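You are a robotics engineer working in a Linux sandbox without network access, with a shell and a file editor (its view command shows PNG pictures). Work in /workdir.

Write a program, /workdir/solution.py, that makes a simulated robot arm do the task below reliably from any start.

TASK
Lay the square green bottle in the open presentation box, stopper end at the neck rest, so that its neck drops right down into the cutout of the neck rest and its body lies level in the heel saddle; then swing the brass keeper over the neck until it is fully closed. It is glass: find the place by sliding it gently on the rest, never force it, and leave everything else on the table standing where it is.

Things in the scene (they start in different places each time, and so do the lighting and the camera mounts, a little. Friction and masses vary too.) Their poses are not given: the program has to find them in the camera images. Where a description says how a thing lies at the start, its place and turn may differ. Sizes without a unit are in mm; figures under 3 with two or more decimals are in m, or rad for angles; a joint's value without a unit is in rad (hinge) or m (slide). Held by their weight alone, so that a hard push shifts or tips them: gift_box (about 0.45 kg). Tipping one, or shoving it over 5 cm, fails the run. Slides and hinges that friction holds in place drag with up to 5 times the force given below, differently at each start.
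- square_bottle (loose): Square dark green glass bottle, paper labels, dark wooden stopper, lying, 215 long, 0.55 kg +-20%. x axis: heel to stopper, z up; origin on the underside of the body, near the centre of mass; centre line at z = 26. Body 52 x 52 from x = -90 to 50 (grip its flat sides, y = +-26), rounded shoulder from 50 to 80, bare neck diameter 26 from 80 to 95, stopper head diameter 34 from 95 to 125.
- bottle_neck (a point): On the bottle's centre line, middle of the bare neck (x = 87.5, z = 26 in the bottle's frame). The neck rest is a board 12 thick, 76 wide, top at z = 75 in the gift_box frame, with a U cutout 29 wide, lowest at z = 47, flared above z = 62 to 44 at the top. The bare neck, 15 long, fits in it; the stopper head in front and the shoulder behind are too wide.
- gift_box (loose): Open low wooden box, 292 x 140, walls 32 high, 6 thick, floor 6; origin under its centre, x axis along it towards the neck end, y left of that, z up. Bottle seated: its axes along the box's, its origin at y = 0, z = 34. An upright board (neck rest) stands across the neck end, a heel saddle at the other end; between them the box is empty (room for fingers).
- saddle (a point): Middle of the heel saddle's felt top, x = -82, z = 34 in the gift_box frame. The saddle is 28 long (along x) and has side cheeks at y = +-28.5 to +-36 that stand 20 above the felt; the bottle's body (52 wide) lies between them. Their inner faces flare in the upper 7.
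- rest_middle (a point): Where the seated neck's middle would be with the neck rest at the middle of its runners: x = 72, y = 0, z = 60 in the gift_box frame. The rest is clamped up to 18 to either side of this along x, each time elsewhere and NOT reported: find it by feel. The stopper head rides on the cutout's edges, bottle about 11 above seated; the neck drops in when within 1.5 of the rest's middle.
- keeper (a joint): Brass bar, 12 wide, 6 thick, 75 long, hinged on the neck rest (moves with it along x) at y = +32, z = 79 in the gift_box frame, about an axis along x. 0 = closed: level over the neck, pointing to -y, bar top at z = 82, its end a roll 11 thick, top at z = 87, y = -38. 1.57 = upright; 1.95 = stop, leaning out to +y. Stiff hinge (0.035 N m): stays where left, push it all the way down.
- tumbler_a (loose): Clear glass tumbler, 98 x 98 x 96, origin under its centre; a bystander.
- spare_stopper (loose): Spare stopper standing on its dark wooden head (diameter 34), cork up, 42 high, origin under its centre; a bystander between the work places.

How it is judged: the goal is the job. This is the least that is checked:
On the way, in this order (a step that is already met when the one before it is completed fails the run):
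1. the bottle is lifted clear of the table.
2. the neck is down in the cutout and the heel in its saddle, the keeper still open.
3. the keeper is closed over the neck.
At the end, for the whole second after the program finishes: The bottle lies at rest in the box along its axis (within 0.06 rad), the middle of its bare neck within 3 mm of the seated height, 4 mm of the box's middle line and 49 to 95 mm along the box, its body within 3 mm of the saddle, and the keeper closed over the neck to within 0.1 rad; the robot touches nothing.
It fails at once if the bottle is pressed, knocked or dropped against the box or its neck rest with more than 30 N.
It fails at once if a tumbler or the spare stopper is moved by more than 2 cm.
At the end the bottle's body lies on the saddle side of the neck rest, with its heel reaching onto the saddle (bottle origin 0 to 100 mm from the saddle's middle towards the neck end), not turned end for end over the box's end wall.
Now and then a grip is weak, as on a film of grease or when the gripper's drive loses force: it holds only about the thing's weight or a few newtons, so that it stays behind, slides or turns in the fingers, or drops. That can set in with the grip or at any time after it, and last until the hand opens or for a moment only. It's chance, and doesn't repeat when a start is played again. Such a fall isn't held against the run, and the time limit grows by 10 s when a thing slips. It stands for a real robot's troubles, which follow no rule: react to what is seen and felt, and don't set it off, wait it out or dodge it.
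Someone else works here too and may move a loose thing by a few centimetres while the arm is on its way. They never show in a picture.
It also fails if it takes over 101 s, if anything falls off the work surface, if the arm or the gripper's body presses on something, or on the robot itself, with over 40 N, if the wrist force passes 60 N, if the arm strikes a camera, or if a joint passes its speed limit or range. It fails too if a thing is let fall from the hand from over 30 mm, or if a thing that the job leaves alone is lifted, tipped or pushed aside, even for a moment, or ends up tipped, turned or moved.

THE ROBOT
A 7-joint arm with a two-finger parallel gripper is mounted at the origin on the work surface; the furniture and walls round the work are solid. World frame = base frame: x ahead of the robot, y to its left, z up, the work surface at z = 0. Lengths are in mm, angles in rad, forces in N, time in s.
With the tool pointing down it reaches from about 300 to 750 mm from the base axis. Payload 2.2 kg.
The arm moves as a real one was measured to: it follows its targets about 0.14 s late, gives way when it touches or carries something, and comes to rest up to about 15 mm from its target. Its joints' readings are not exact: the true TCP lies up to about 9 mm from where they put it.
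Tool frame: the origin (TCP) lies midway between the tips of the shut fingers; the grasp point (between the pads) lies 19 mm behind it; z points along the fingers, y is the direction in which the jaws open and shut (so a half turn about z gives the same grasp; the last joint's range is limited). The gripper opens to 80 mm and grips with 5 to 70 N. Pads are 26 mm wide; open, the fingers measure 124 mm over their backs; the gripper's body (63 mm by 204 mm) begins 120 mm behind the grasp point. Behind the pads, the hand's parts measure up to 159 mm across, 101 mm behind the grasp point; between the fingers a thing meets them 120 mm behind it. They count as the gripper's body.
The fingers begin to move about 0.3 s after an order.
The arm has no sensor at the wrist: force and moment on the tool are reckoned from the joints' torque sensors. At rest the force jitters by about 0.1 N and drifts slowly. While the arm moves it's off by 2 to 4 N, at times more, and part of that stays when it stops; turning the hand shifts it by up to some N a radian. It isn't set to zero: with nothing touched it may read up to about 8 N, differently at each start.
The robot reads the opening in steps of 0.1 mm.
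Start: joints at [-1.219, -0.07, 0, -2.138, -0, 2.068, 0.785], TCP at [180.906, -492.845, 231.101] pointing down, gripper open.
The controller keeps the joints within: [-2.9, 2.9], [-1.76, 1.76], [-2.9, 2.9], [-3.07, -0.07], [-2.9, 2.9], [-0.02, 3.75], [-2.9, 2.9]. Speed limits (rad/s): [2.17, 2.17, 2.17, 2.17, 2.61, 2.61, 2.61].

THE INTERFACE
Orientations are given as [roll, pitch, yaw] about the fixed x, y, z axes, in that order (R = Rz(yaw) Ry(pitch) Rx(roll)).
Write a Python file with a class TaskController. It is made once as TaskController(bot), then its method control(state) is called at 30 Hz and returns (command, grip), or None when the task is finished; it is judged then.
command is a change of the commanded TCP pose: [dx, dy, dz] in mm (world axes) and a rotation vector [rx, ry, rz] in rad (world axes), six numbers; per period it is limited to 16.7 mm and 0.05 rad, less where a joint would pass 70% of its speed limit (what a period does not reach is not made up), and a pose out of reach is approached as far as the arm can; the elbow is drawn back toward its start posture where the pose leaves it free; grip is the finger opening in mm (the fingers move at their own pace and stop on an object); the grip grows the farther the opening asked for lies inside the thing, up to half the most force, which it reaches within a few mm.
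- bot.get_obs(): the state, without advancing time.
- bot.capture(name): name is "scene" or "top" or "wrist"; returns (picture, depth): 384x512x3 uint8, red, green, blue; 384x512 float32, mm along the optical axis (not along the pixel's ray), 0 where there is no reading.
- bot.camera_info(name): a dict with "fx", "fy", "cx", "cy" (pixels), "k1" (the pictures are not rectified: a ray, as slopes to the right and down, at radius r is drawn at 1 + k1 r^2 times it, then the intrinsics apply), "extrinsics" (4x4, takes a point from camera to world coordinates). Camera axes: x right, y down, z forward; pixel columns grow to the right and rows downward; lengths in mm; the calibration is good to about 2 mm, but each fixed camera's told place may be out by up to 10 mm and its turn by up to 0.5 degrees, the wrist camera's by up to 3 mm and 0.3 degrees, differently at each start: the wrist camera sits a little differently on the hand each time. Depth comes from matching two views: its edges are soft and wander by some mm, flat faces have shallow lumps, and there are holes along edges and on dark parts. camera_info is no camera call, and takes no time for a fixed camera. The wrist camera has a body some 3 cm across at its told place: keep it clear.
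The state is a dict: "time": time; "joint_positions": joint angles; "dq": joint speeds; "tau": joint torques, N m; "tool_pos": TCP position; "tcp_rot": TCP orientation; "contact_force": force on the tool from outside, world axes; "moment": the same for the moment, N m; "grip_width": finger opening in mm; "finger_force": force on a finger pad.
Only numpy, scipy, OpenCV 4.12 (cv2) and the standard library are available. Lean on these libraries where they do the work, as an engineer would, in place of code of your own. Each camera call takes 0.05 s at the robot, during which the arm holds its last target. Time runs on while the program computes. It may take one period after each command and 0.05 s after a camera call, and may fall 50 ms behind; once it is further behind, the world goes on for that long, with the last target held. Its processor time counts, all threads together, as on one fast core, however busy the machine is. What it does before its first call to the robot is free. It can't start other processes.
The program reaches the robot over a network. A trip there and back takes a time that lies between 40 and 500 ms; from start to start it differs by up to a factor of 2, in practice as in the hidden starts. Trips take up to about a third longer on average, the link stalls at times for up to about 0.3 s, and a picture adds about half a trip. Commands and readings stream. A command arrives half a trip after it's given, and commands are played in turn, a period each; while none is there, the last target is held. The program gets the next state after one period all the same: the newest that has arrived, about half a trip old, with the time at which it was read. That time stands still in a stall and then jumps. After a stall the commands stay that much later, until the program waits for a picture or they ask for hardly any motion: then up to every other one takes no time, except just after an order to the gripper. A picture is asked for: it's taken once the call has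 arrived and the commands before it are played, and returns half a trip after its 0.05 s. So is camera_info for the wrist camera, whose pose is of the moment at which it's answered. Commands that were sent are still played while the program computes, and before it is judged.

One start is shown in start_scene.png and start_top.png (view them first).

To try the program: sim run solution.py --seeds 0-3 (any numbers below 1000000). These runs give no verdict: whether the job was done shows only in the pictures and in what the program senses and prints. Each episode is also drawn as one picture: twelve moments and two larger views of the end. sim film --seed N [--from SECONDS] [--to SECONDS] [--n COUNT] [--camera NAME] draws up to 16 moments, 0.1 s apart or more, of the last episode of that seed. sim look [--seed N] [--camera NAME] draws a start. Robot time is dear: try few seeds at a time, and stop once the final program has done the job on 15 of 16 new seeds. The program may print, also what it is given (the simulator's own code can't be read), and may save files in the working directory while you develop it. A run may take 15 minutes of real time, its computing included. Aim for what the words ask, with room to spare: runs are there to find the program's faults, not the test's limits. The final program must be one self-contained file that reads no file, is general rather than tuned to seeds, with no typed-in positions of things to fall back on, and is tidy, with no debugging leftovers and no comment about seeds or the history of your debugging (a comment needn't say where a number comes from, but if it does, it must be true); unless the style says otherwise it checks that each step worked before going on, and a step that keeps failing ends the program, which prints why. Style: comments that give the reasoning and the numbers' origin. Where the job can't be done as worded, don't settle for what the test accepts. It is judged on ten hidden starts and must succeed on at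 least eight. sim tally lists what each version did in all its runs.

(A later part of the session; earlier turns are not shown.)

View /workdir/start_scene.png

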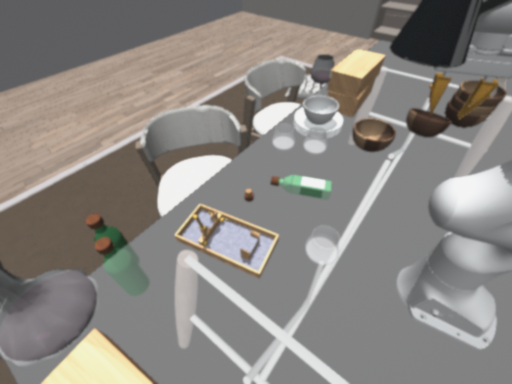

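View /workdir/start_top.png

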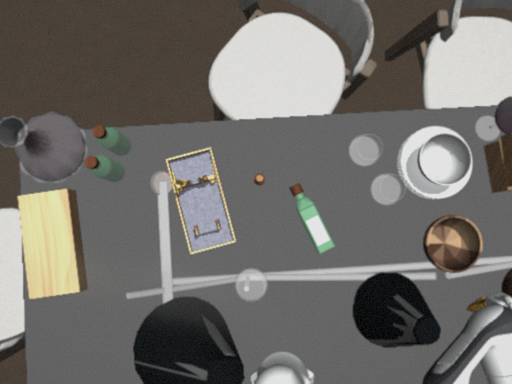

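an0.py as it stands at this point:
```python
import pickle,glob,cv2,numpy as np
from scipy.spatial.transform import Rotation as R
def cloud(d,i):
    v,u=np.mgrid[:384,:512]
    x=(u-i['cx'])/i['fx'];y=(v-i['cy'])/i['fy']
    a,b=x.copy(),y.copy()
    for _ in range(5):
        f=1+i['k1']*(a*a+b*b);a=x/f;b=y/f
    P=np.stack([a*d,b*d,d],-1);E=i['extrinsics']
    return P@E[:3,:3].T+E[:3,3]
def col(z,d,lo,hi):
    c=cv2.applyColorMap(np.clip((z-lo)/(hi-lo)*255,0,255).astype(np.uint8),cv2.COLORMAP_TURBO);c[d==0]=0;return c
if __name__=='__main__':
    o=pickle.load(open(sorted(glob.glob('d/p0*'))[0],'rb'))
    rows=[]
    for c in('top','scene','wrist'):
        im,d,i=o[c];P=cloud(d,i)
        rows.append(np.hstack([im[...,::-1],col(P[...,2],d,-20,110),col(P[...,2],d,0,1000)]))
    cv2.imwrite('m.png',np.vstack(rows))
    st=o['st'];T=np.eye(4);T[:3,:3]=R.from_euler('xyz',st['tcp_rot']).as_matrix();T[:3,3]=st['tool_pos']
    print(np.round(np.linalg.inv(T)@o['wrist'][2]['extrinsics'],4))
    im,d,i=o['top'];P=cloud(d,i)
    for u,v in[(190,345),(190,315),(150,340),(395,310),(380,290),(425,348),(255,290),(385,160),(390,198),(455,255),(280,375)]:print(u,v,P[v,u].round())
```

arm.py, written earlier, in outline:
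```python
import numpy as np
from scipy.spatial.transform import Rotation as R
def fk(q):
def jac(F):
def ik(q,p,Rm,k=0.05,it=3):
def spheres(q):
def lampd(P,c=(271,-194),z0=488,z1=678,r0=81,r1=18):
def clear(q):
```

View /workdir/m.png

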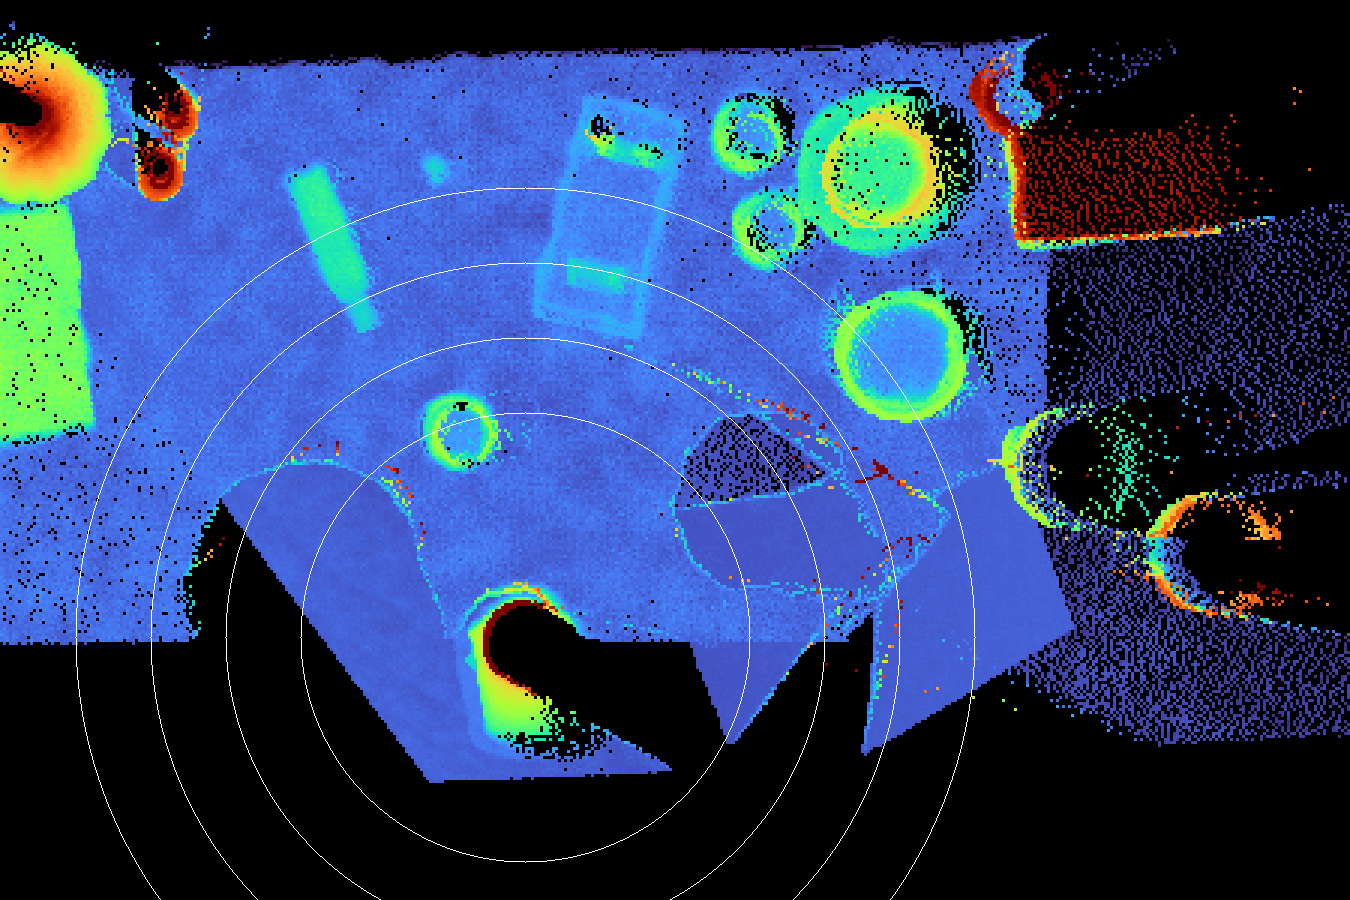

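```bash
cd /workdir; cat > probe1.py <<'E'
import numpy as np, pickle
from scipy.spatial.transform import Rotation as R
def pose(w):
    r,az,z,tilt,roll,dy=w
    return np.array([r*np.cos(az),r*np.sin(az),z]),R.from_euler('z',az+dy)*R.from_rotvec([roll,-tilt,0])*R.from_euler('x',np.pi)
def W(x,y,z,yaw,t): return (np.hypot(x,y),np.arctan2(y,x),z,t,0,yaw-np.arctan2(y,x))
class TaskController:
    def __init__(s,bot):
        s.bot=bot; s.g=None; s.log=[]; s.pics=[]; s.grip=0
    def control(s,st):
        s.st=st
        if s.g is None:
            s.w=np.array((525,-1.219,231,0,0,0));s.p,s.R=pose(s.w); s.g=s.run()
        c=next(s.g,None)
        s.log.append((st,s.p.copy(),s.R.as_matrix()))
        if abs(st['tau'][0])>9: print('hit',st);c=None
        if c is None:
            pickle.dump((s.log,s.pics),open('/workdir/d/p1.pkl','wb')); return None
        return c,s.grip
    def to(s,w):
        p,Q=pose(w);c=np.r_[p-s.p,(Q*s.R.inv()).as_rotvec()]; s.p,s.R,s.w=p,Q,w; return c
    def move(s,w,T):
        w0=s.w.copy();n=int(T*30)
        for k in range(1,n+1):
            a=k/n;a=a*a*(3-2*a); yield s.to(w0+a*(np.array(w)-w0))
    def wait(s,T):
        for k in range(int(T*30)): yield np.zeros(6)
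    def pic(s):
        yield from s.wait(1)
        im,d=s.bot.capture('wrist');s.pics.append((im,d,s.bot.camera_info('wrist'),s.bot.get_obs()))
        print(s.st['time'],s.p.round(),(s.st['tool_pos']-s.p).round(1),(R.from_euler('xyz',s.st['tcp_rot'])*s.R.inv()).as_rotvec().round(4),s.st['contact_force'].round(1),s.st['joint_positions'].round(2))
    def run(s):
        for w,T in [((470,-1.45,200,0,0,0),1.2),((390,-1.55,120,.4,-.6,0),2),((390,-.4,120,.4,-.6,0),3),((480,0.1,190,.3,0,0),2)]:
            yield from s.move(w,T)
        s.grip=80
        yield from s.move(W(550,-112,200,-.25,.35),1.5); yield from s.pic()
        yield from s.move(W(550,-112,120,-.25,.35),1); yield from s.pic()
        yield from s.move(W(550,-112,60,-.25,.35),1); yield from s.pic()
        yield from s.move(W(550,-112,180,-.25,.35),1)
        yield from s.move(W(530,252,180,3.5,.35),4); yield from s.pic()
        yield from s.move(W(530,252,120,3.5,.35),1); yield from s.pic()
        yield from s.move(W(530,252,70,3.5,.35),1); yield from s.pic()
        for dx in (1,1,1,1,-1,-1,-1,-1):
            yield from s.move(s.w+[dx,0,dx,0,0,0],.1); yield from s.wait(.6)
E
sim run probe1.py --seeds 0; python3 -c "
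from an0 import *
_,p=pickle.load(open('d/p1.pkl','rb'))
r=[np.hstack([im[...,::-1],col(cloud(d,i)[...,2],d,-10,120)]) for im,d,i,_ in p]
cv2.imwrite('m.png',np.hstack([np.vstack(r[:3]),np.vstack(r[3:])]))"
```

View /workdir/m.png

```text
seed 0: ran (20.53 s)
  peaks (forces smoothed over 0.04 s; joint_speed as a share of its limit): {'wrist_N': 1.38, 'joint_speed': 0.5}
  printed:
    10.6583 [ 550. -112.  200.] [-6.5  4.6 -2. ] [0.0062 0.0075 0.0159] [-6.7 -1.5 -3.9] [-0.09 -0.18 -0.11 -2.48 -0.06  2.64  0.87]
    13.0 [ 550. -112.  120.] [-0.7  1.8 -1.5] [-0.0017  0.0117  0.0155] [-7.1  0.1 -4.1] [-0.13  0.   -0.06 -2.52 -0.06  2.86  0.87]
    15.3333 [ 550. -112.   60.] [-1.7  2.6 -1.1] [0.0019 0.0105 0.0092] [-6.7 -1.8 -5.2] [-0.14  0.15 -0.06 -2.53 -0.06  3.03  0.89]
    hit {'time': 19.0417, 'joint_positions': array([-0.00412622,  0.1277981 , -0.0227889 , -2.05215746,  0.41614299,
            2.10033544, -1.12189659]), 'dq': array([ 0.03863595,  0.33910077,  0.19986704,  0.52354603, -0.20441746,
           -0.53208083, -0.91774708]), 'tau': array([  9.25915436, -36.43051949,   9.37446189,  26.51996661,
             3.87057508,   1.26677525,   0.57675984]), 'tool_pos': array([560.33454969,  75.59402169, 181.05146549]), 'tcp_rot': array([ 3.14096101, -0.35560795,  1.65339726]), 'contact_force': array([ -3.36616624, -16.7079351 ,  -5.27100987]), 'moment': array([-3.74952665,  0.1785258 ,  1.09952928]), 'finger_force': 0.0, 'grip_width': 79.992}
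seed 0 drawn, picture: /workdir/pics/film_4_0.png
1 run
Traceback (most recent call last):
  File "<string>", line 5, in <module>
    cv2.imwrite('m.png',np.hstack([np.vstack(r[:3]),np.vstack(r[3:])]))
                                                    ~~~~~~~~~^^^^^^^
ValueError: need at least one array to concatenate
```

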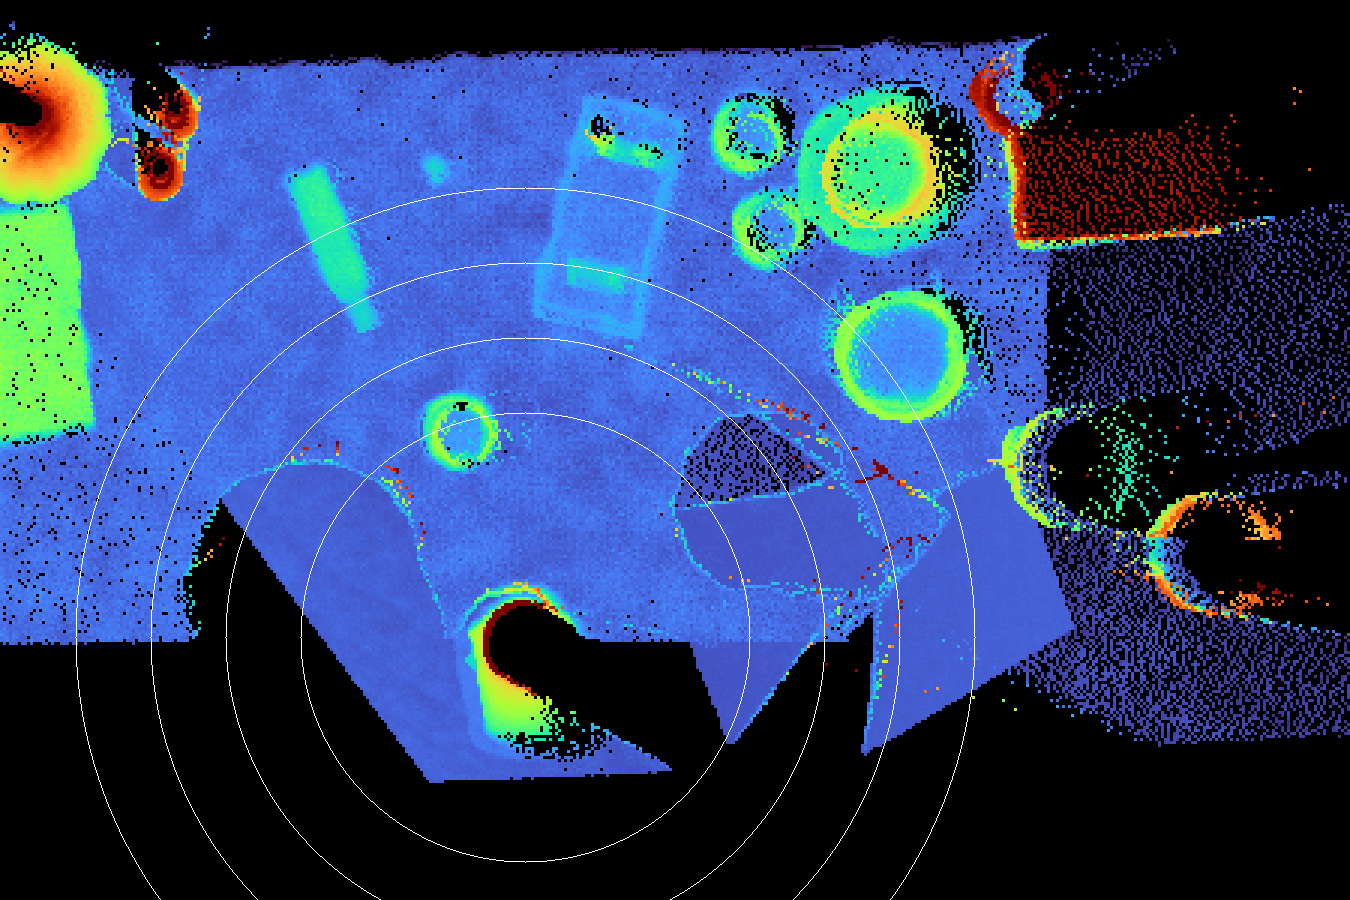

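```bash
cd /workdir; cat > an7.py <<'E'
from an0 import *
from arm import *
np.set_printoptions(suppress=True,linewidth=200,precision=2)
l,p=pickle.load(open('d/p1.pkl','rb'))
r=[np.hstack([im[...,::-1],col(cloud(d,i)[...,2],d,-10,120)]) for im,d,i,_ in p]
cv2.imwrite('m.png',cv2.resize(np.vstack(r[:3]),None,fx=1.5,fy=1.5))
for k in(0,.001,.003,.01,.03):
    q=Q0;e=[]
    for n,(st,pp,Q) in enumerate(l[:-7]):
        q=ik(q,pp,Q,k,1);e.append(q-l[n+7][0]['joint_positions'])
    print(k,np.std(e,0),np.array(e)[[240,300,450,-1],0])
for st,pp,Q in l[::12]+l[-14:]:print(round(st['time'],2),(st['tool_pos']-pp).round(1),st['contact_force'].round(1),st['dq'],clear(st['joint_positions']))
E
python3 an7.py
```

View /workdir/m.png

```text
0 [0.05 0.04 0.06 0.03 0.08 0.04 0.08] [-0.1  -0.12 -0.05  0.04]
0.001 [0.06 0.04 0.06 0.03 0.09 0.03 0.08] [-0.11 -0.16 -0.16 -0.1 ]
0.003 [0.11 0.05 0.1  0.03 0.11 0.03 0.1 ] [-0.13 -0.23 -0.3  -0.27]
0.01 [0.2  0.05 0.19 0.03 0.15 0.04 0.12] [-0.2  -0.4  -0.49 -0.46]
0.03 [0.24 0.05 0.23 0.04 0.18 0.04 0.14] [-0.31 -0.56 -0.5  -0.56]
0.0 [0.3 0.  0.3] [ 1.6  1.  -1.5] [-0. -0. -0. -0.  0.  0.  0.] (31, 5, 157)
0.36 [35.3 -3.7  7.5] [ 2.   1.2 -1.8] [-0.    0.   -0.09 -0.06 -0.   -0.   -0.  ] (33, 5, 158)
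0.72 [ 56.  -16.5   7.5] [ 3.   2.3 -4. ] [-0.16 -0.1  -0.13 -0.23 -0.    0.11  0.  ] (51, 5, 163)
1.14 [ 22.3 -10.5   0.4] [ 2.8  0.9 -2.7] [-0.14 -0.14 -0.06 -0.22 -0.02  0.09 -0.  ] (75, 5, 161)
1.54 [ 11.  -11.1   4.9] [ 2.6  0.4 -1.8] [-0.   -0.05  0.02 -0.1  -0.12  0.12  0.11] (80, 5, 158)
1.96 [ 16.3 -21.9  11. ] [ 3.2  1.4 -3. ] [-0.09 -0.2   0.23 -0.42 -0.48  0.36  0.52] (53, 6, 146)
2.36 [ 17.8 -22.1  12.4] [ 2.1 -0.4 -5.9] [-0.21 -0.19  0.4  -0.45 -0.72  0.31  0.85] (21, 6, 124)
2.76 [ 15.2 -14.3   7.6] [ 3.3 -0.4 -6. ] [-0.22 -0.05  0.46 -0.27 -0.69  0.06  0.91] (45, 9, 101)
3.16 [10.3 -2.6 -1.8] [ 2.1 -1.9 -7.7] [-0.05  0.    0.22 -0.11 -0.33 -0.08  0.5 ] (51, 9, 89)
3.55 [-18.4  -0.2  -3.4] [-0.5  0.  -7. ] [-0.    0.    0.01 -0.   -0.03  0.   -0.  ] (59, 9, 87)
3.95 [-48.8  -7.9  -3.3] [-0.7 -1.3 -7.1] [ 0.28  0.    0.07 -0.   -0.   -0.    0.  ] (59, 9, 87)
4.34 [-62.2 -23.5  -4.1] [-2.3 -1.4 -8.8] [ 0.37  0.    0.11 -0.    0.    0.04 -0.  ] (53, 8, 90)
4.76 [-56.2 -38.6  -6.2] [-0.7 -1.5 -9.1] [ 0.44 -0.    0.13 -0.    0.05  0.04  0.  ] (50, 8, 97)
5.15 [-43.8 -47.2  -7.9] [-5.3 -1.6 -6.1] [ 0.46 -0.02  0.12 -0.    0.05  0.03 -0.  ] (52, 8, 108)
5.56 [-24.5 -41.4  -7.6] [-5.4 -1.6 -7.5] [ 0.41 -0.01  0.07 -0.    0.04  0.02 -0.02] (63, 8, 93)
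5.94 [ -9.7 -25.2  -7.1] [-4.4 -3.3 -8.3] [ 0.31 -0.01  0.01  0.    0.   -0.   -0.  ] (84, 8, 87)
6.36 [-3.4 -4.9 -9.6] [-4.9 -2.3 -7. ] [ 0.11  0.   -0.04  0.   -0.    0.   -0.  ] (99, 8, 87)
6.76 [-24.1 -26.6 -20.8] [-8.1 -2.4 -8. ] [ 0.27 -0.06 -0.32  0.    0.22  0.2  -0.42] (93, 8, 92)
7.16 [-29.8 -43.8 -24.1] [-5.8 -3.5 -6.1] [ 0.48 -0.05 -0.47  0.08  0.56  0.17 -0.79] (79, 8, 106)
7.55 [-23.9 -50.5 -19.9] [-7.4 -1.7 -6.1] [ 0.61 -0.   -0.48  0.15  0.71 -0.   -0.85] (72, 8, 114)
7.96 [-13.7 -32.9  -7.4] [-9.5 -4.3 -4.7] [ 0.44  0.05 -0.3   0.18  0.53 -0.12 -0.57] (76, 8, 111)
8.36 [-10.6   3.3  -1.3] [-8.1 -4.6 -4.1] [ 0.07  0.06 -0.05  0.07  0.08 -0.02 -0.09] (84, 8, 102)
8.75 [-29.3  41.2  -3.2] [-7.7 -1.2 -5.7] [-0.08  0.11 -0.09  0.12 -0.    0.   -0.  ] (78, 8, 99)
9.16 [-28.7  51.7  -2.5] [-7.2 -1.1 -4.6] [-0.22  0.22 -0.08  0.21  0.    0.05  0.03] (50, 8, 96)
9.55 [-16.2  32.8  -2.4] [-8.2 -1.1 -4.7] [-0.17  0.17 -0.05  0.17  0.    0.02  0.04] (24, 8, 103)
9.96 [-6.7  5.6 -2.1] [-7.  -3.  -3.1] [-0.02  0.03  0.    0.02  0.    0.    0.01] (15, 8, 108)
10.36 [-6.4  5.  -2.1] [-7.3 -2.1 -3.6] [-0.04 -0.    0.04  0.   -0.   -0.   -0.  ] (15, 8, 108)
11.11 [-6.5  4.2  2. ] [-7.1 -0.9 -4. ] [-0. -0.  0. -0. -0. -0.  0.] (16, 8, 108)
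11.52 [-3.2  3.2 34.4] [-6.3 -1.  -3.7] [-0.03  0.17  0.02 -0.03  0.    0.2   0.  ] (20, 8, 106)
11.92 [-1.3  2.2 23.6] [-4.9 -0.1 -4.4] [-0.03  0.26  0.02 -0.07  0.    0.31  0.01] (37, 4, 103)
12.31 [-0.9  1.9 -1.5] [-7.7  0.3 -4.7] [-0.02  0.02  0.02  0.   -0.    0.02  0.  ] (28, 4, 95)
12.7 [-0.7  1.8 -1.5] [-7.2  0.2 -4.1] [-0.02 -0.    0.02  0.    0.    0.   -0.  ] (28, 4, 95)
13.42 [-0.7  1.8  1.4] [-7.4 -0.1 -4.1] [-0. -0.  0. -0.  0.  0.  0.] (28, 4, 95)
13.82 [-0.2  1.8 27.1] [-6.6 -1.5 -3.9] [-0.01  0.11  0.01 -0.04 -0.    0.17  0.01] (26, 4, 93)
14.22 [-1.   2.2 18.1] [-7.8 -0.1 -3.6] [-0.    0.24  0.   -0.    0.    0.23  0.02] (14, 4, 79)
14.61 [-1.9  2.7 -1.2] [-6.7 -2.2 -5.3] [ 0.    0.01  0.    0.   -0.    0.01  0.  ] (8, 4, 73)
15.03 [-1.7  2.6 -1.1] [-6.6 -1.7 -5.3] [ 0. -0. -0.  0.  0. -0.  0.] (8, 4, 73)
15.78 [-1.7  2.6 -7. ] [-6.6 -1.8 -5.4] [ 0. -0.  0. -0. -0. -0. -0.] (8, 4, 73)
16.17 [  1.3   2.  -58.8] [-5.9 -0.8 -7.1] [ 0.   -0.21  0.    0.06 -0.   -0.27 -0.  ] (10, 4, 75)
16.57 [  5.5   1.4 -41.7] [-5.9 -2.  -4.4] [-0.01 -0.38  0.01  0.04  0.   -0.38 -0.  ] (33, 4, 100)
16.97 [ 0.9 -5.1 -6.7] [-6.9 -2.8 -5.5] [-0.   -0.05  0.   -0.    0.   -0.04 -0.  ] (33, 8, 102)
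17.38 [ -4.5 -24.3  -6.2] [-7.  -3.8 -5. ] [ 0.03 -0.    0.   -0.    0.37 -0.01 -0.77] (33, 8, 102)
17.77 [ -9.4 -34.9  -5.5] [-8.7 -3.9 -5.9] [ 0.18 -0.   -0.1   0.09  0.52 -0.21 -1.22] (40, 8, 97)
18.17 [-13.5 -42.6  -0.5] [-8.8 -7.9 -6.3] [ 0.09  0.13 -0.02  0.26  0.32 -0.44 -1.28] (49, 8, 90)
18.57 [-11.1 -49.5  -0.5] [ -7.3 -11.8  -3.6] [ 0.04  0.25  0.06  0.38  0.02 -0.43 -0.87] (61, 4, 75)
18.97 [ -5.  -50.9   0.9] [ -5.7 -14.4  -4.3] [ 0.03  0.33  0.19  0.51 -0.13 -0.55 -0.97] (77, 4, 56)
18.61 [-10.3 -50.8  -0.5] [ -9.2 -11.7  -6.5] [ 0.03  0.25  0.07  0.38  0.   -0.44 -0.89] (62, 4, 73)
18.64 [ -9.7 -51.9  -0.6] [ -8.  -12.   -4.4] [ 0.02  0.25  0.09  0.38  0.   -0.47 -0.95] (62, 4, 72)
18.68 [ -9.3 -52.7  -0.7] [ -6.9 -11.8  -4.2] [ 0.01  0.26  0.1   0.4  -0.   -0.5  -0.99] (63, 4, 70)
18.7 [ -9.  -54.2  -0.7] [ -7.5 -14.4  -6.3] [ 0.01  0.26  0.11  0.41 -0.   -0.52 -1.01] (64, 4, 69)
18.74 [ -8.7 -53.4  -0.7] [ -8.  -13.2  -4.7] [ 0.01  0.27  0.13  0.43  0.   -0.54 -1.03] (65, 4, 67)
18.77 [ -8.3 -53.3  -0.6] [ -6.5 -12.7  -5.9] [ 0.01  0.28  0.14  0.44 -0.   -0.55 -1.04] (67, 4, 66)
18.8 [ -7.9 -54.3  -0.4] [ -7.9 -14.2  -4.4] [ 0.01  0.29  0.15  0.46 -0.   -0.55 -1.04] (68, 4, 65)
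18.83 [ -7.4 -53.8  -0.2] [ -6.3 -13.9  -5. ] [ 0.01  0.3   0.16  0.47  0.   -0.56 -1.03] (69, 4, 63)
18.85 [ -6.8 -55.8  -0. ] [ -5.5 -15.8  -5.2] [ 0.01  0.31  0.16  0.48 -0.   -0.55 -1.03] (70, 4, 62)
18.9 [ -6.1 -52.3   0.4] [ -4.9 -13.7  -6. ] [ 0.02  0.32  0.17  0.49 -0.03 -0.55 -1.02] (73, 4, 59)
18.93 [ -5.5 -51.5   0.7] [ -5.9 -14.2  -5.5] [ 0.02  0.32  0.18  0.5  -0.08 -0.55 -0.99] (75, 4, 57)
18.97 [ -5.  -50.9   0.9] [ -5.7 -14.4  -4.3] [ 0.03  0.33  0.19  0.51 -0.13 -0.55 -0.97] (77, 4, 56)
18.99 [ -4.4 -51.6   1. ] [ -5.  -14.8  -6.1] [ 0.03  0.33  0.19  0.51 -0.16 -0.54 -0.95] (79, 4, 54)
19.04 [ -4.  -48.8   1.1] [ -3.4 -16.7  -5.3] [ 0.04  0.34  0.2   0.52 -0.2  -0.53 -0.92] (83, 4, 51)
```

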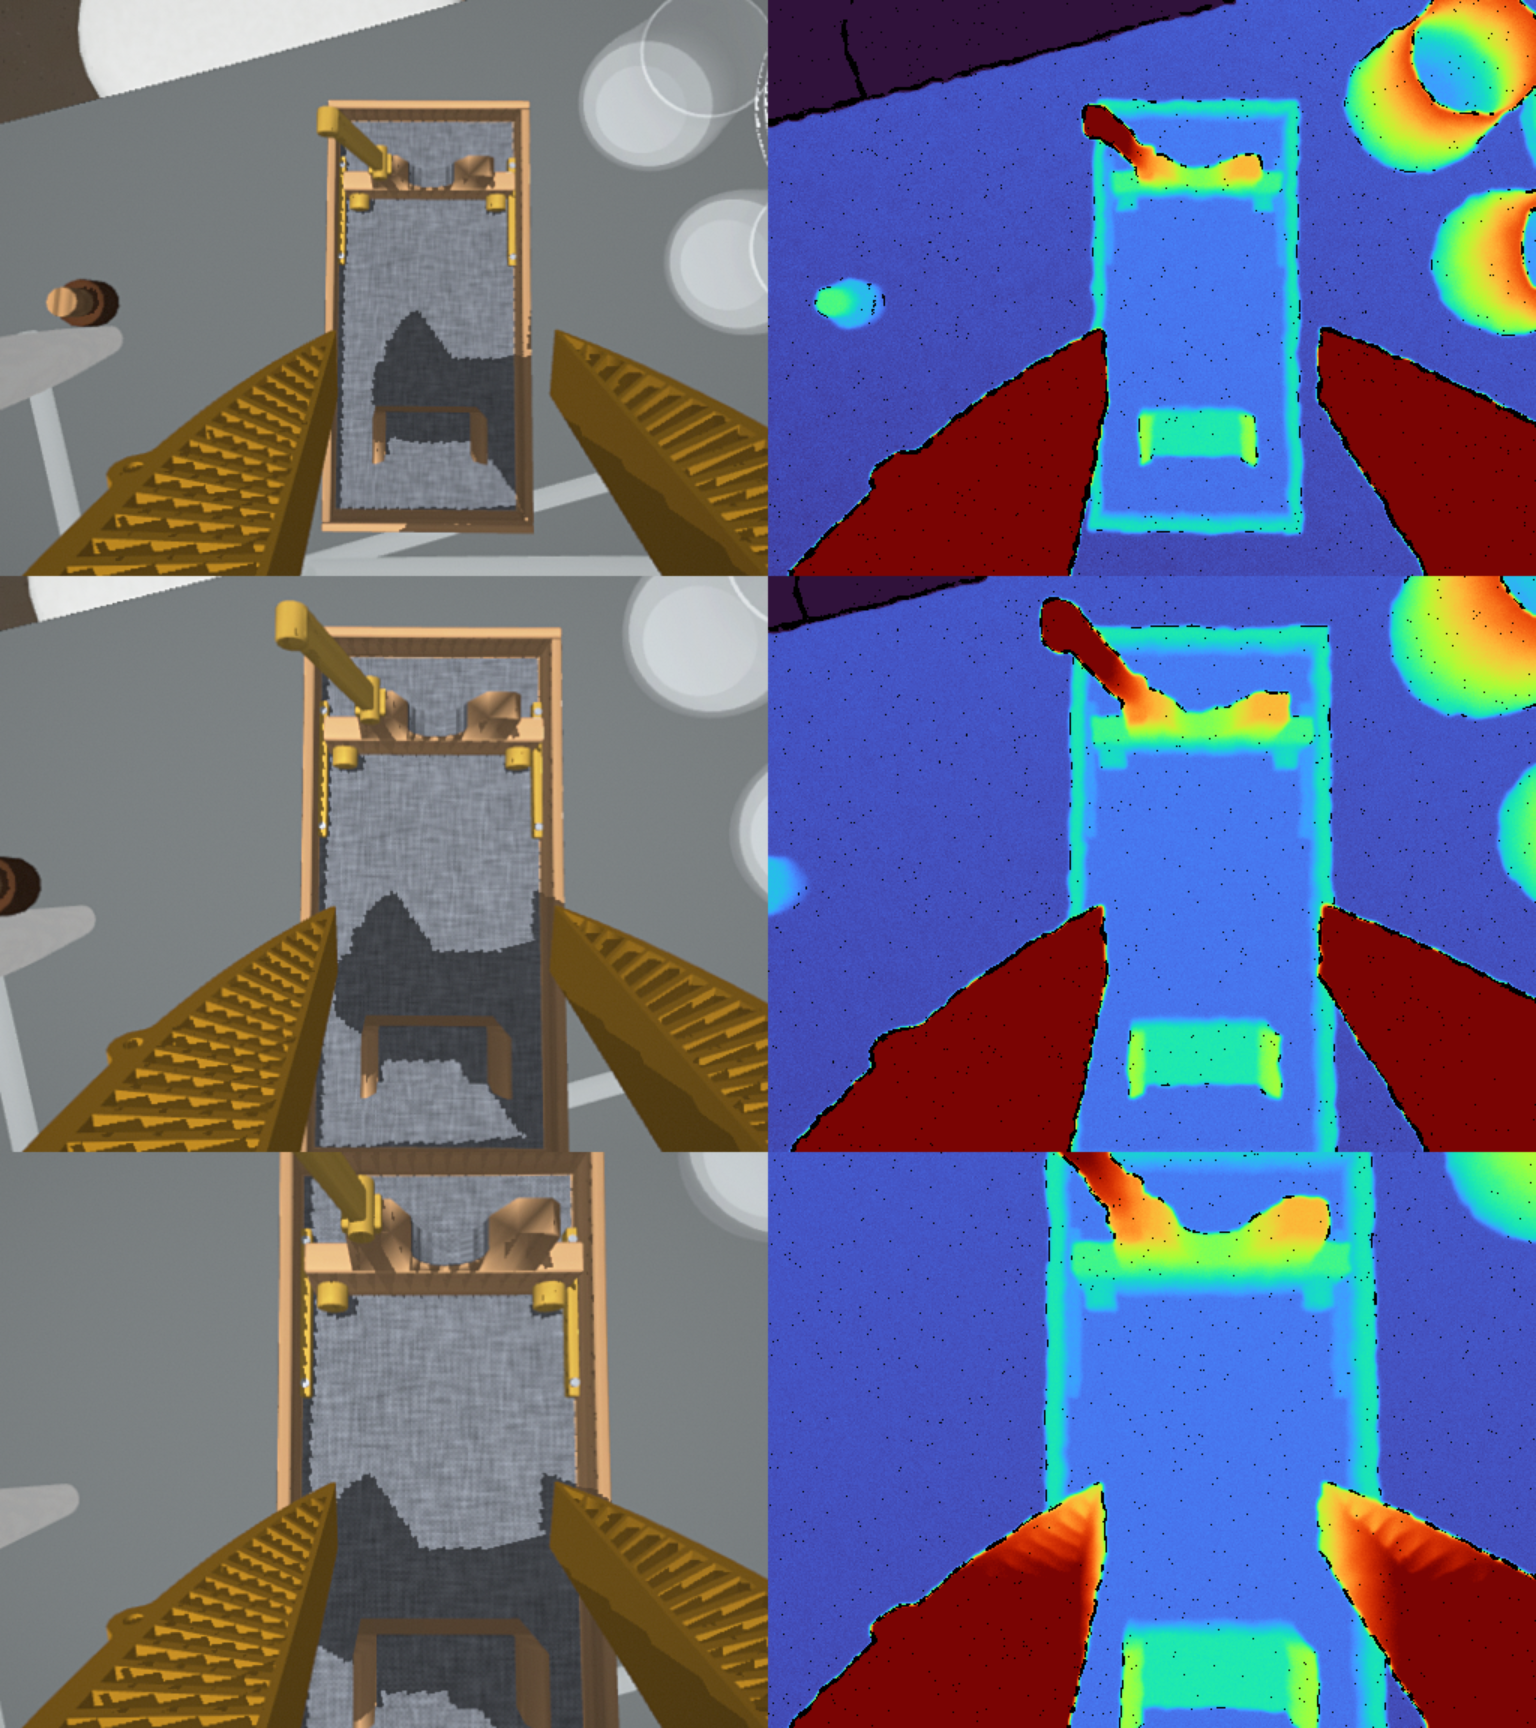

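```bash
cd /workdir; cat > an8.py <<'E'
from an0 import *
import arm
from arm import *
np.set_printoptions(suppress=True,linewidth=200,precision=3)
l,p=pickle.load(open('d/p1.pkl','rb'))
def ik2(q,p,Rm,k,w):
    F=fk(q);J=jac(F);e=np.r_[(p-F[-1][:3,3])/1000,R.from_matrix(Rm@F[-1][:3,:3].T).as_rotvec()]
    Ji=np.linalg.pinv(J);return np.clip(q+Ji@e+k*(np.eye(7)-Ji@J)@(w*(Q0-q)),LO,HI)
for w in([1,1,1,1,1,1,1],[0,0,1,0,0,0,0],[0,1,1,1,1,1,0],[0,1,1,1,0,0,0],[1,1,1,1,1,1,0]):
  for k in(0,.003,.01,.03,.1):
    q=Q0;e=[]
    for n,(st,pp,Q) in enumerate(l[:-9]):
        q=ik2(q,pp,Q,k,np.array(w));e.append(q-l[n+8][0]['joint_positions'])
    print(w,k,np.sqrt(np.mean(np.square(e),0))[[0,2]],np.array(e)[[90,180,240,300,450,-1],0])
for im,d,i,st in p:
    P=cloud(d,i)[d>0];P=P[abs(P[:,2])<12];
    m=np.ones(len(P),bool);A=np.c_[P[:,:2]-[550,-112],np.ones(len(P))]
    print(np.histogram(P[:,2],np.arange(-6,12))[0])
im,d,i,st=p[1];P=cloud(d,i)[d>0];C=im[d>0][:,::-1]
Q=(P-[565,-117,0])@R.from_euler('z',-.25).as_matrix();m=(abs(Q[:,1])<85)&(abs(Q[:,0])<170)&((Q[:,2]<100)|(Q[:,0]>60));Q=Q[m];C=C[m]
img=np.zeros((700,1900,3),np.uint8)
for z in range(0,170,10):img[690-4*z]=60
m=abs(Q[:,1])<60
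img[(690-Q[m,2]*4).astype(int).clip(0,699),(600+Q[m,0]*4).astype(int).clip(0,1250)]=C[m]
m=Q[:,0]>50
img[(690-Q[m,2]*4).astype(int).clip(0,699),(1550-Q[m,1]*4).astype(int)]=C[m]
cv2.imwrite('m.png',img)
E
python3 an8.py
python3 - <<'E'
s=open('/workdir/probe1.py').read()
a=s.index("        yield from s.move(W(550,-112,200")
s=s[:a]+'''        yield from s.move(W(530,252,180,3.5,.35),4); yield from s.pic()
        yield from s.move(W(530,252,120,3.5,.35),1); yield from s.pic()
        yield from s.move(W(530,252,70,3.5,.35),1); yield from s.pic()
        for dx in (1,1,1,1,1,1,-1,-1,-1,-1,-1,-1):
            yield from s.move(s.w+[dx,0,dx,0,0,0],.1); yield from s.wait(.5)
'''
s=s.replace(">9:",">18:").replace('p1.pkl','p2.pkl')
open('/workdir/probe2.py','w').write(s)
E
sim run probe2.py --seeds 0; python3 -c "
from an0 import *
from arm import *
l,p=pickle.load(open('d/p2.pkl','rb'))
r=[np.hstack([im[...,::-1],col(cloud(d,i)[...,2],d,-10,70)]) for im,d,i,_ in p]
cv2.imwrite('m2.png',cv2.resize(np.vstack(r),None,fx=1.5,fy=1.5))
for st,pp,Q in l[-220::6]:print(round(st['time'],2),pp.round(1),st['tool_pos'].round(2),st['contact_force'].round(1),clear(st['joint_positions']))"
```

View /workdir/m.png

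View /workdir/m2.png

```text
[1, 1, 1, 1, 1, 1, 1] 0 [0.078 0.086] [-0.004 -0.14  -0.107 -0.119 -0.053  0.034]
[1, 1, 1, 1, 1, 1, 1] 0.003 [0.193 0.195] [-0.002 -0.141 -0.139 -0.23  -0.302 -0.276]
[1, 1, 1, 1, 1, 1, 1] 0.01 [0.321 0.32 ] [ 0.002 -0.146 -0.204 -0.397 -0.485 -0.463]
[1, 1, 1, 1, 1, 1, 1] 0.03 [0.39 0.39] [ 0.017 -0.172 -0.318 -0.561 -0.502 -0.559]
[1, 1, 1, 1, 1, 1, 1] 0.1 [0.418 0.424] [ 0.063 -0.264 -0.42  -0.602 -0.495 -0.676]
[0, 0, 1, 0, 0, 0, 0] 0 [0.078 0.086] [-0.004 -0.14  -0.107 -0.119 -0.053  0.034]
[0, 0, 1, 0, 0, 0, 0] 0.003 [0.05  0.057] [-0.    -0.101 -0.064 -0.069 -0.01   0.065]
[0, 0, 1, 0, 0, 0, 0] 0.01 [0.029 0.025] [ 0.01  -0.006  0.022  0.008  0.013  0.059]
[0, 0, 1, 0, 0, 0, 0] 0.03 [0.11  0.108] [ 0.049  0.23   0.163  0.045 -0.04  -0.006]
[0, 0, 1, 0, 0, 0, 0] 0.1 [0.222 0.219] [ 0.19   0.512  0.168 -0.082 -0.073 -0.041]
[0, 1, 1, 1, 1, 1, 0] 0 [0.078 0.086] [-0.004 -0.14  -0.107 -0.119 -0.053  0.034]
[0, 1, 1, 1, 1, 1, 0] 0.003 [0.059 0.068] [-0.009 -0.118 -0.08  -0.087 -0.023  0.054]
[0, 1, 1, 1, 1, 1, 0] 0.01 [0.031 0.036] [-0.018 -0.062 -0.027 -0.04  -0.008  0.045]
[0, 1, 1, 1, 1, 1, 0] 0.03 [0.049 0.043] [-0.022  0.094  0.056 -0.027 -0.029 -0.006]
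[0, 1, 1, 1, 1, 1, 0] 0.1 [0.14  0.136] [ 0.038  0.342  0.043 -0.105 -0.026 -0.057]
[0, 1, 1, 1, 0, 0, 0] 0 [0.078 0.086] [-0.004 -0.14  -0.107 -0.119 -0.053  0.034]
[0, 1, 1, 1, 0, 0, 0] 0.003 [0.045 0.051] [ 0.003 -0.09  -0.051 -0.056  0.001  0.076]
[0, 1, 1, 1, 0, 0, 0] 0.01 [0.045 0.041] [0.019 0.031 0.053 0.035 0.027 0.068]
[0, 1, 1, 1, 0, 0, 0] 0.03 [0.137 0.136] [ 0.074  0.289  0.2    0.063 -0.04  -0.007]
[0, 1, 1, 1, 0, 0, 0] 0.1 [0.242 0.24 ] [ 0.238  0.553  0.184 -0.082 -0.079 -0.042]
[1, 1, 1, 1, 1, 1, 0] 0 [0.078 0.086] [-0.004 -0.14  -0.107 -0.119 -0.053  0.034]
[1, 1, 1, 1, 1, 1, 0] 0.003 [0.175 0.175] [ 0.01  -0.109 -0.107 -0.197 -0.287 -0.265]
[1, 1, 1, 1, 1, 1, 0] 0.01 [0.309 0.304] [ 0.04  -0.053 -0.132 -0.351 -0.507 -0.469]
[1, 1, 1, 1, 1, 1, 0] 0.03 [0.396 0.391] [ 0.107 -0.001 -0.239 -0.554 -0.573 -0.546]
[1, 1, 1, 1, 1, 1, 0] 0.1 [0.43  0.427] [ 0.217 -0.012 -0.413 -0.61  -0.574 -0.593]
[   27    23    23   287  2288  9959 20710 24764 18705  8764  2148   534  1336  5072  8842  6408  2246]
[    6    15    13    17   225  3347 16446 32320 25966  7510   907   320  1337  7232 14126 10245  2956]
[    0     0     0     1    38  1390 13180 34578 26104  5048   415   172   626  6129 18227 14775  3660]
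seed 0: ran (26.7 s)
  peaks (forces smoothed over 0.04 s; joint_speed as a share of its limit): {'wrist_N': 0.72, 'joint_speed': 0.49}
  printed:
    13.15 [530. 252. 180.] [-2.8  1.5 -3. ] [ 0.0128 -0.0026 -0.0215] [ 8.1 -8.8 -4.8] [ 0.41  0.49  0.02 -1.48  0.03  1.63 -2.27]
    15.475 [530. 252. 120.] [-0.   2.8 -0.8] [ 0.0081  0.01   -0.0218] [ 6.9 -9.3 -5.7] [ 0.41  0.56  0.02 -1.52  0.03  1.72 -2.28]
    17.7667 [530. 252.  70.] [-0.2  2.8 -0.2] [ 0.0085  0.0095 -0.0222] [ 6.6 -9.9 -4.4] [ 0.41  0.62  0.02 -1.56  0.03  1.82 -2.28]
seed 0 drawn, picture: /workdir/pics/film_5_0.png
1 run
17.68 [530. 252.  70.] [529.81 254.83  69.81] [  6.7 -10.1  -4.5] (116, 2, 73)
18.17 [530.9 252.4  71. ] [529.8  254.85  69.8 ] [ 6.9 -9.7 -4.3] (116, 2, 73)
18.38 [530.9 252.4  71. ] [529.8  254.86  69.8 ] [ 6.8 -9.9 -4.3] (116, 2, 73)
18.59 [530.9 252.4  71. ] [529.79 254.87  69.81] [  6.9 -10.   -4.1] (116, 2, 73)
18.78 [531.8 252.9  72. ] [529.79 254.87  69.8 ] [ 6.9 -9.9 -4.2] (116, 2, 73)
18.98 [531.8 252.9  72. ] [529.78 254.87  69.8 ] [  7.  -10.1  -4.3] (116, 2, 73)
19.19 [531.8 252.9  72. ] [529.78 254.88  69.8 ] [  7.  -10.   -4.3] (116, 2, 73)
19.38 [532.7 253.3  73. ] [529.78 254.89  69.8 ] [  6.9 -10.   -4.3] (116, 2, 73)
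19.57 [532.7 253.3  73. ] [529.78 254.89  69.8 ] [  7.1 -10.   -4.3] (116, 2, 73)
19.79 [532.7 253.3  73. ] [529.78 254.9   69.81] [ 7.1 -9.9 -4.1] (116, 2, 73)
19.98 [533.6 253.7  74. ] [529.77 254.91  69.8 ] [ 7.1 -9.9 -4.1] (116, 2, 73)
20.19 [533.6 253.7  74. ] [529.86 254.94  69.87] [ 7.2 -9.8 -4.2] (116, 2, 73)
20.38 [533.6 253.7  74. ] [530.08 255.05  70.05] [  7.1 -10.6  -4.6] (116, 2, 73)
20.59 [534.5 254.1  75. ] [530.1  255.07  70.07] [  7.5 -10.5  -4.7] (116, 2, 73)
20.79 [534.5 254.1  75. ] [530.69 255.35  70.53] [ 7.1 -9.5 -3.8] (116, 2, 72)
20.99 [534.5 254.1  75. ] [531.45 255.71  71.14] [ 6.2 -9.7 -4.7] (116, 2, 72)
21.17 [535.4 254.6  76. ] [531.48 255.72  71.17] [ 6.2 -9.6 -4.8] (116, 2, 72)
21.38 [535.4 254.6  76. ] [531.92 255.93  71.51] [ 6.4 -9.2 -3.9] (116, 2, 72)
21.59 [535.4 254.6  76. ] [532.75 256.33  72.18] [ 7.1 -8.4 -6.2] (116, 2, 72)
21.79 [534.5 254.1  75. ] [532.79 256.34  72.21] [ 7.1 -8.2 -6.3] (116, 2, 72)
21.98 [534.5 254.1  75. ] [532.78 256.35  72.21] [ 7.  -8.2 -6.2] (116, 2, 72)
22.15 [534.5 254.1  75. ] [532.78 256.34  72.2 ] [ 6.9 -8.2 -6.3] (116, 2, 72)
22.39 [533.6 253.7  74. ] [532.78 256.35  72.2 ] [ 7.  -8.2 -6.3] (116, 2, 72)
22.57 [533.6 253.7  74. ] [532.79 256.35  72.21] [ 7.  -8.1 -6.2] (116, 2, 72)
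22.78 [533.6 253.7  74. ] [532.78 256.34  72.2 ] [ 7.1 -8.2 -6.4] (116, 2, 72)
22.99 [532.7 253.3  73. ] [532.78 256.34  72.21] [ 7.  -8.1 -6.3] (116, 2, 72)
23.19 [532.7 253.3  73. ] [532.77 256.35  72.2 ] [ 7.  -8.2 -6.3] (116, 2, 72)
23.39 [532.7 253.3  73. ] [532.78 256.35  72.21] [ 6.9 -8.1 -6.3] (116, 2, 72)
23.58 [531.8 252.9  72. ] [532.78 256.35  72.2 ] [ 7.  -8.2 -6.3] (116, 2, 72)
23.79 [531.8 252.9  72. ] [532.78 256.35  72.2 ] [ 6.9 -8.2 -6.3] (116, 2, 72)
23.98 [531.8 252.9  72. ] [532.78 256.35  72.2 ] [ 6.9 -8.2 -6.4] (116, 2, 72)
24.06 [530.9 252.4  71. ] [532.78 256.35  72.21] [ 7.  -8.3 -6.5] (116, 2, 72)
24.38 [530.9 252.4  71. ] [532.78 256.35  72.2 ] [ 7.1 -8.4 -6.4] (116, 2, 72)
24.57 [530.9 252.4  71. ] [532.5  256.22  71.99] [ 7.2 -7.2 -5.7] (116, 2, 72)
24.78 [530. 252.  70.] [531.92 255.96  71.52] [ 5.6 -7.1 -5.2] (116, 2, 72)
24.98 [530. 252.  70.] [531.44 255.75  71.15] [ 6.4 -8.1 -5.4] (116, 2, 72)
25.19 [530. 252.  70.] [530.59 255.37  70.48] [ 7.  -8.4 -6.3] (116, 2, 72)
```

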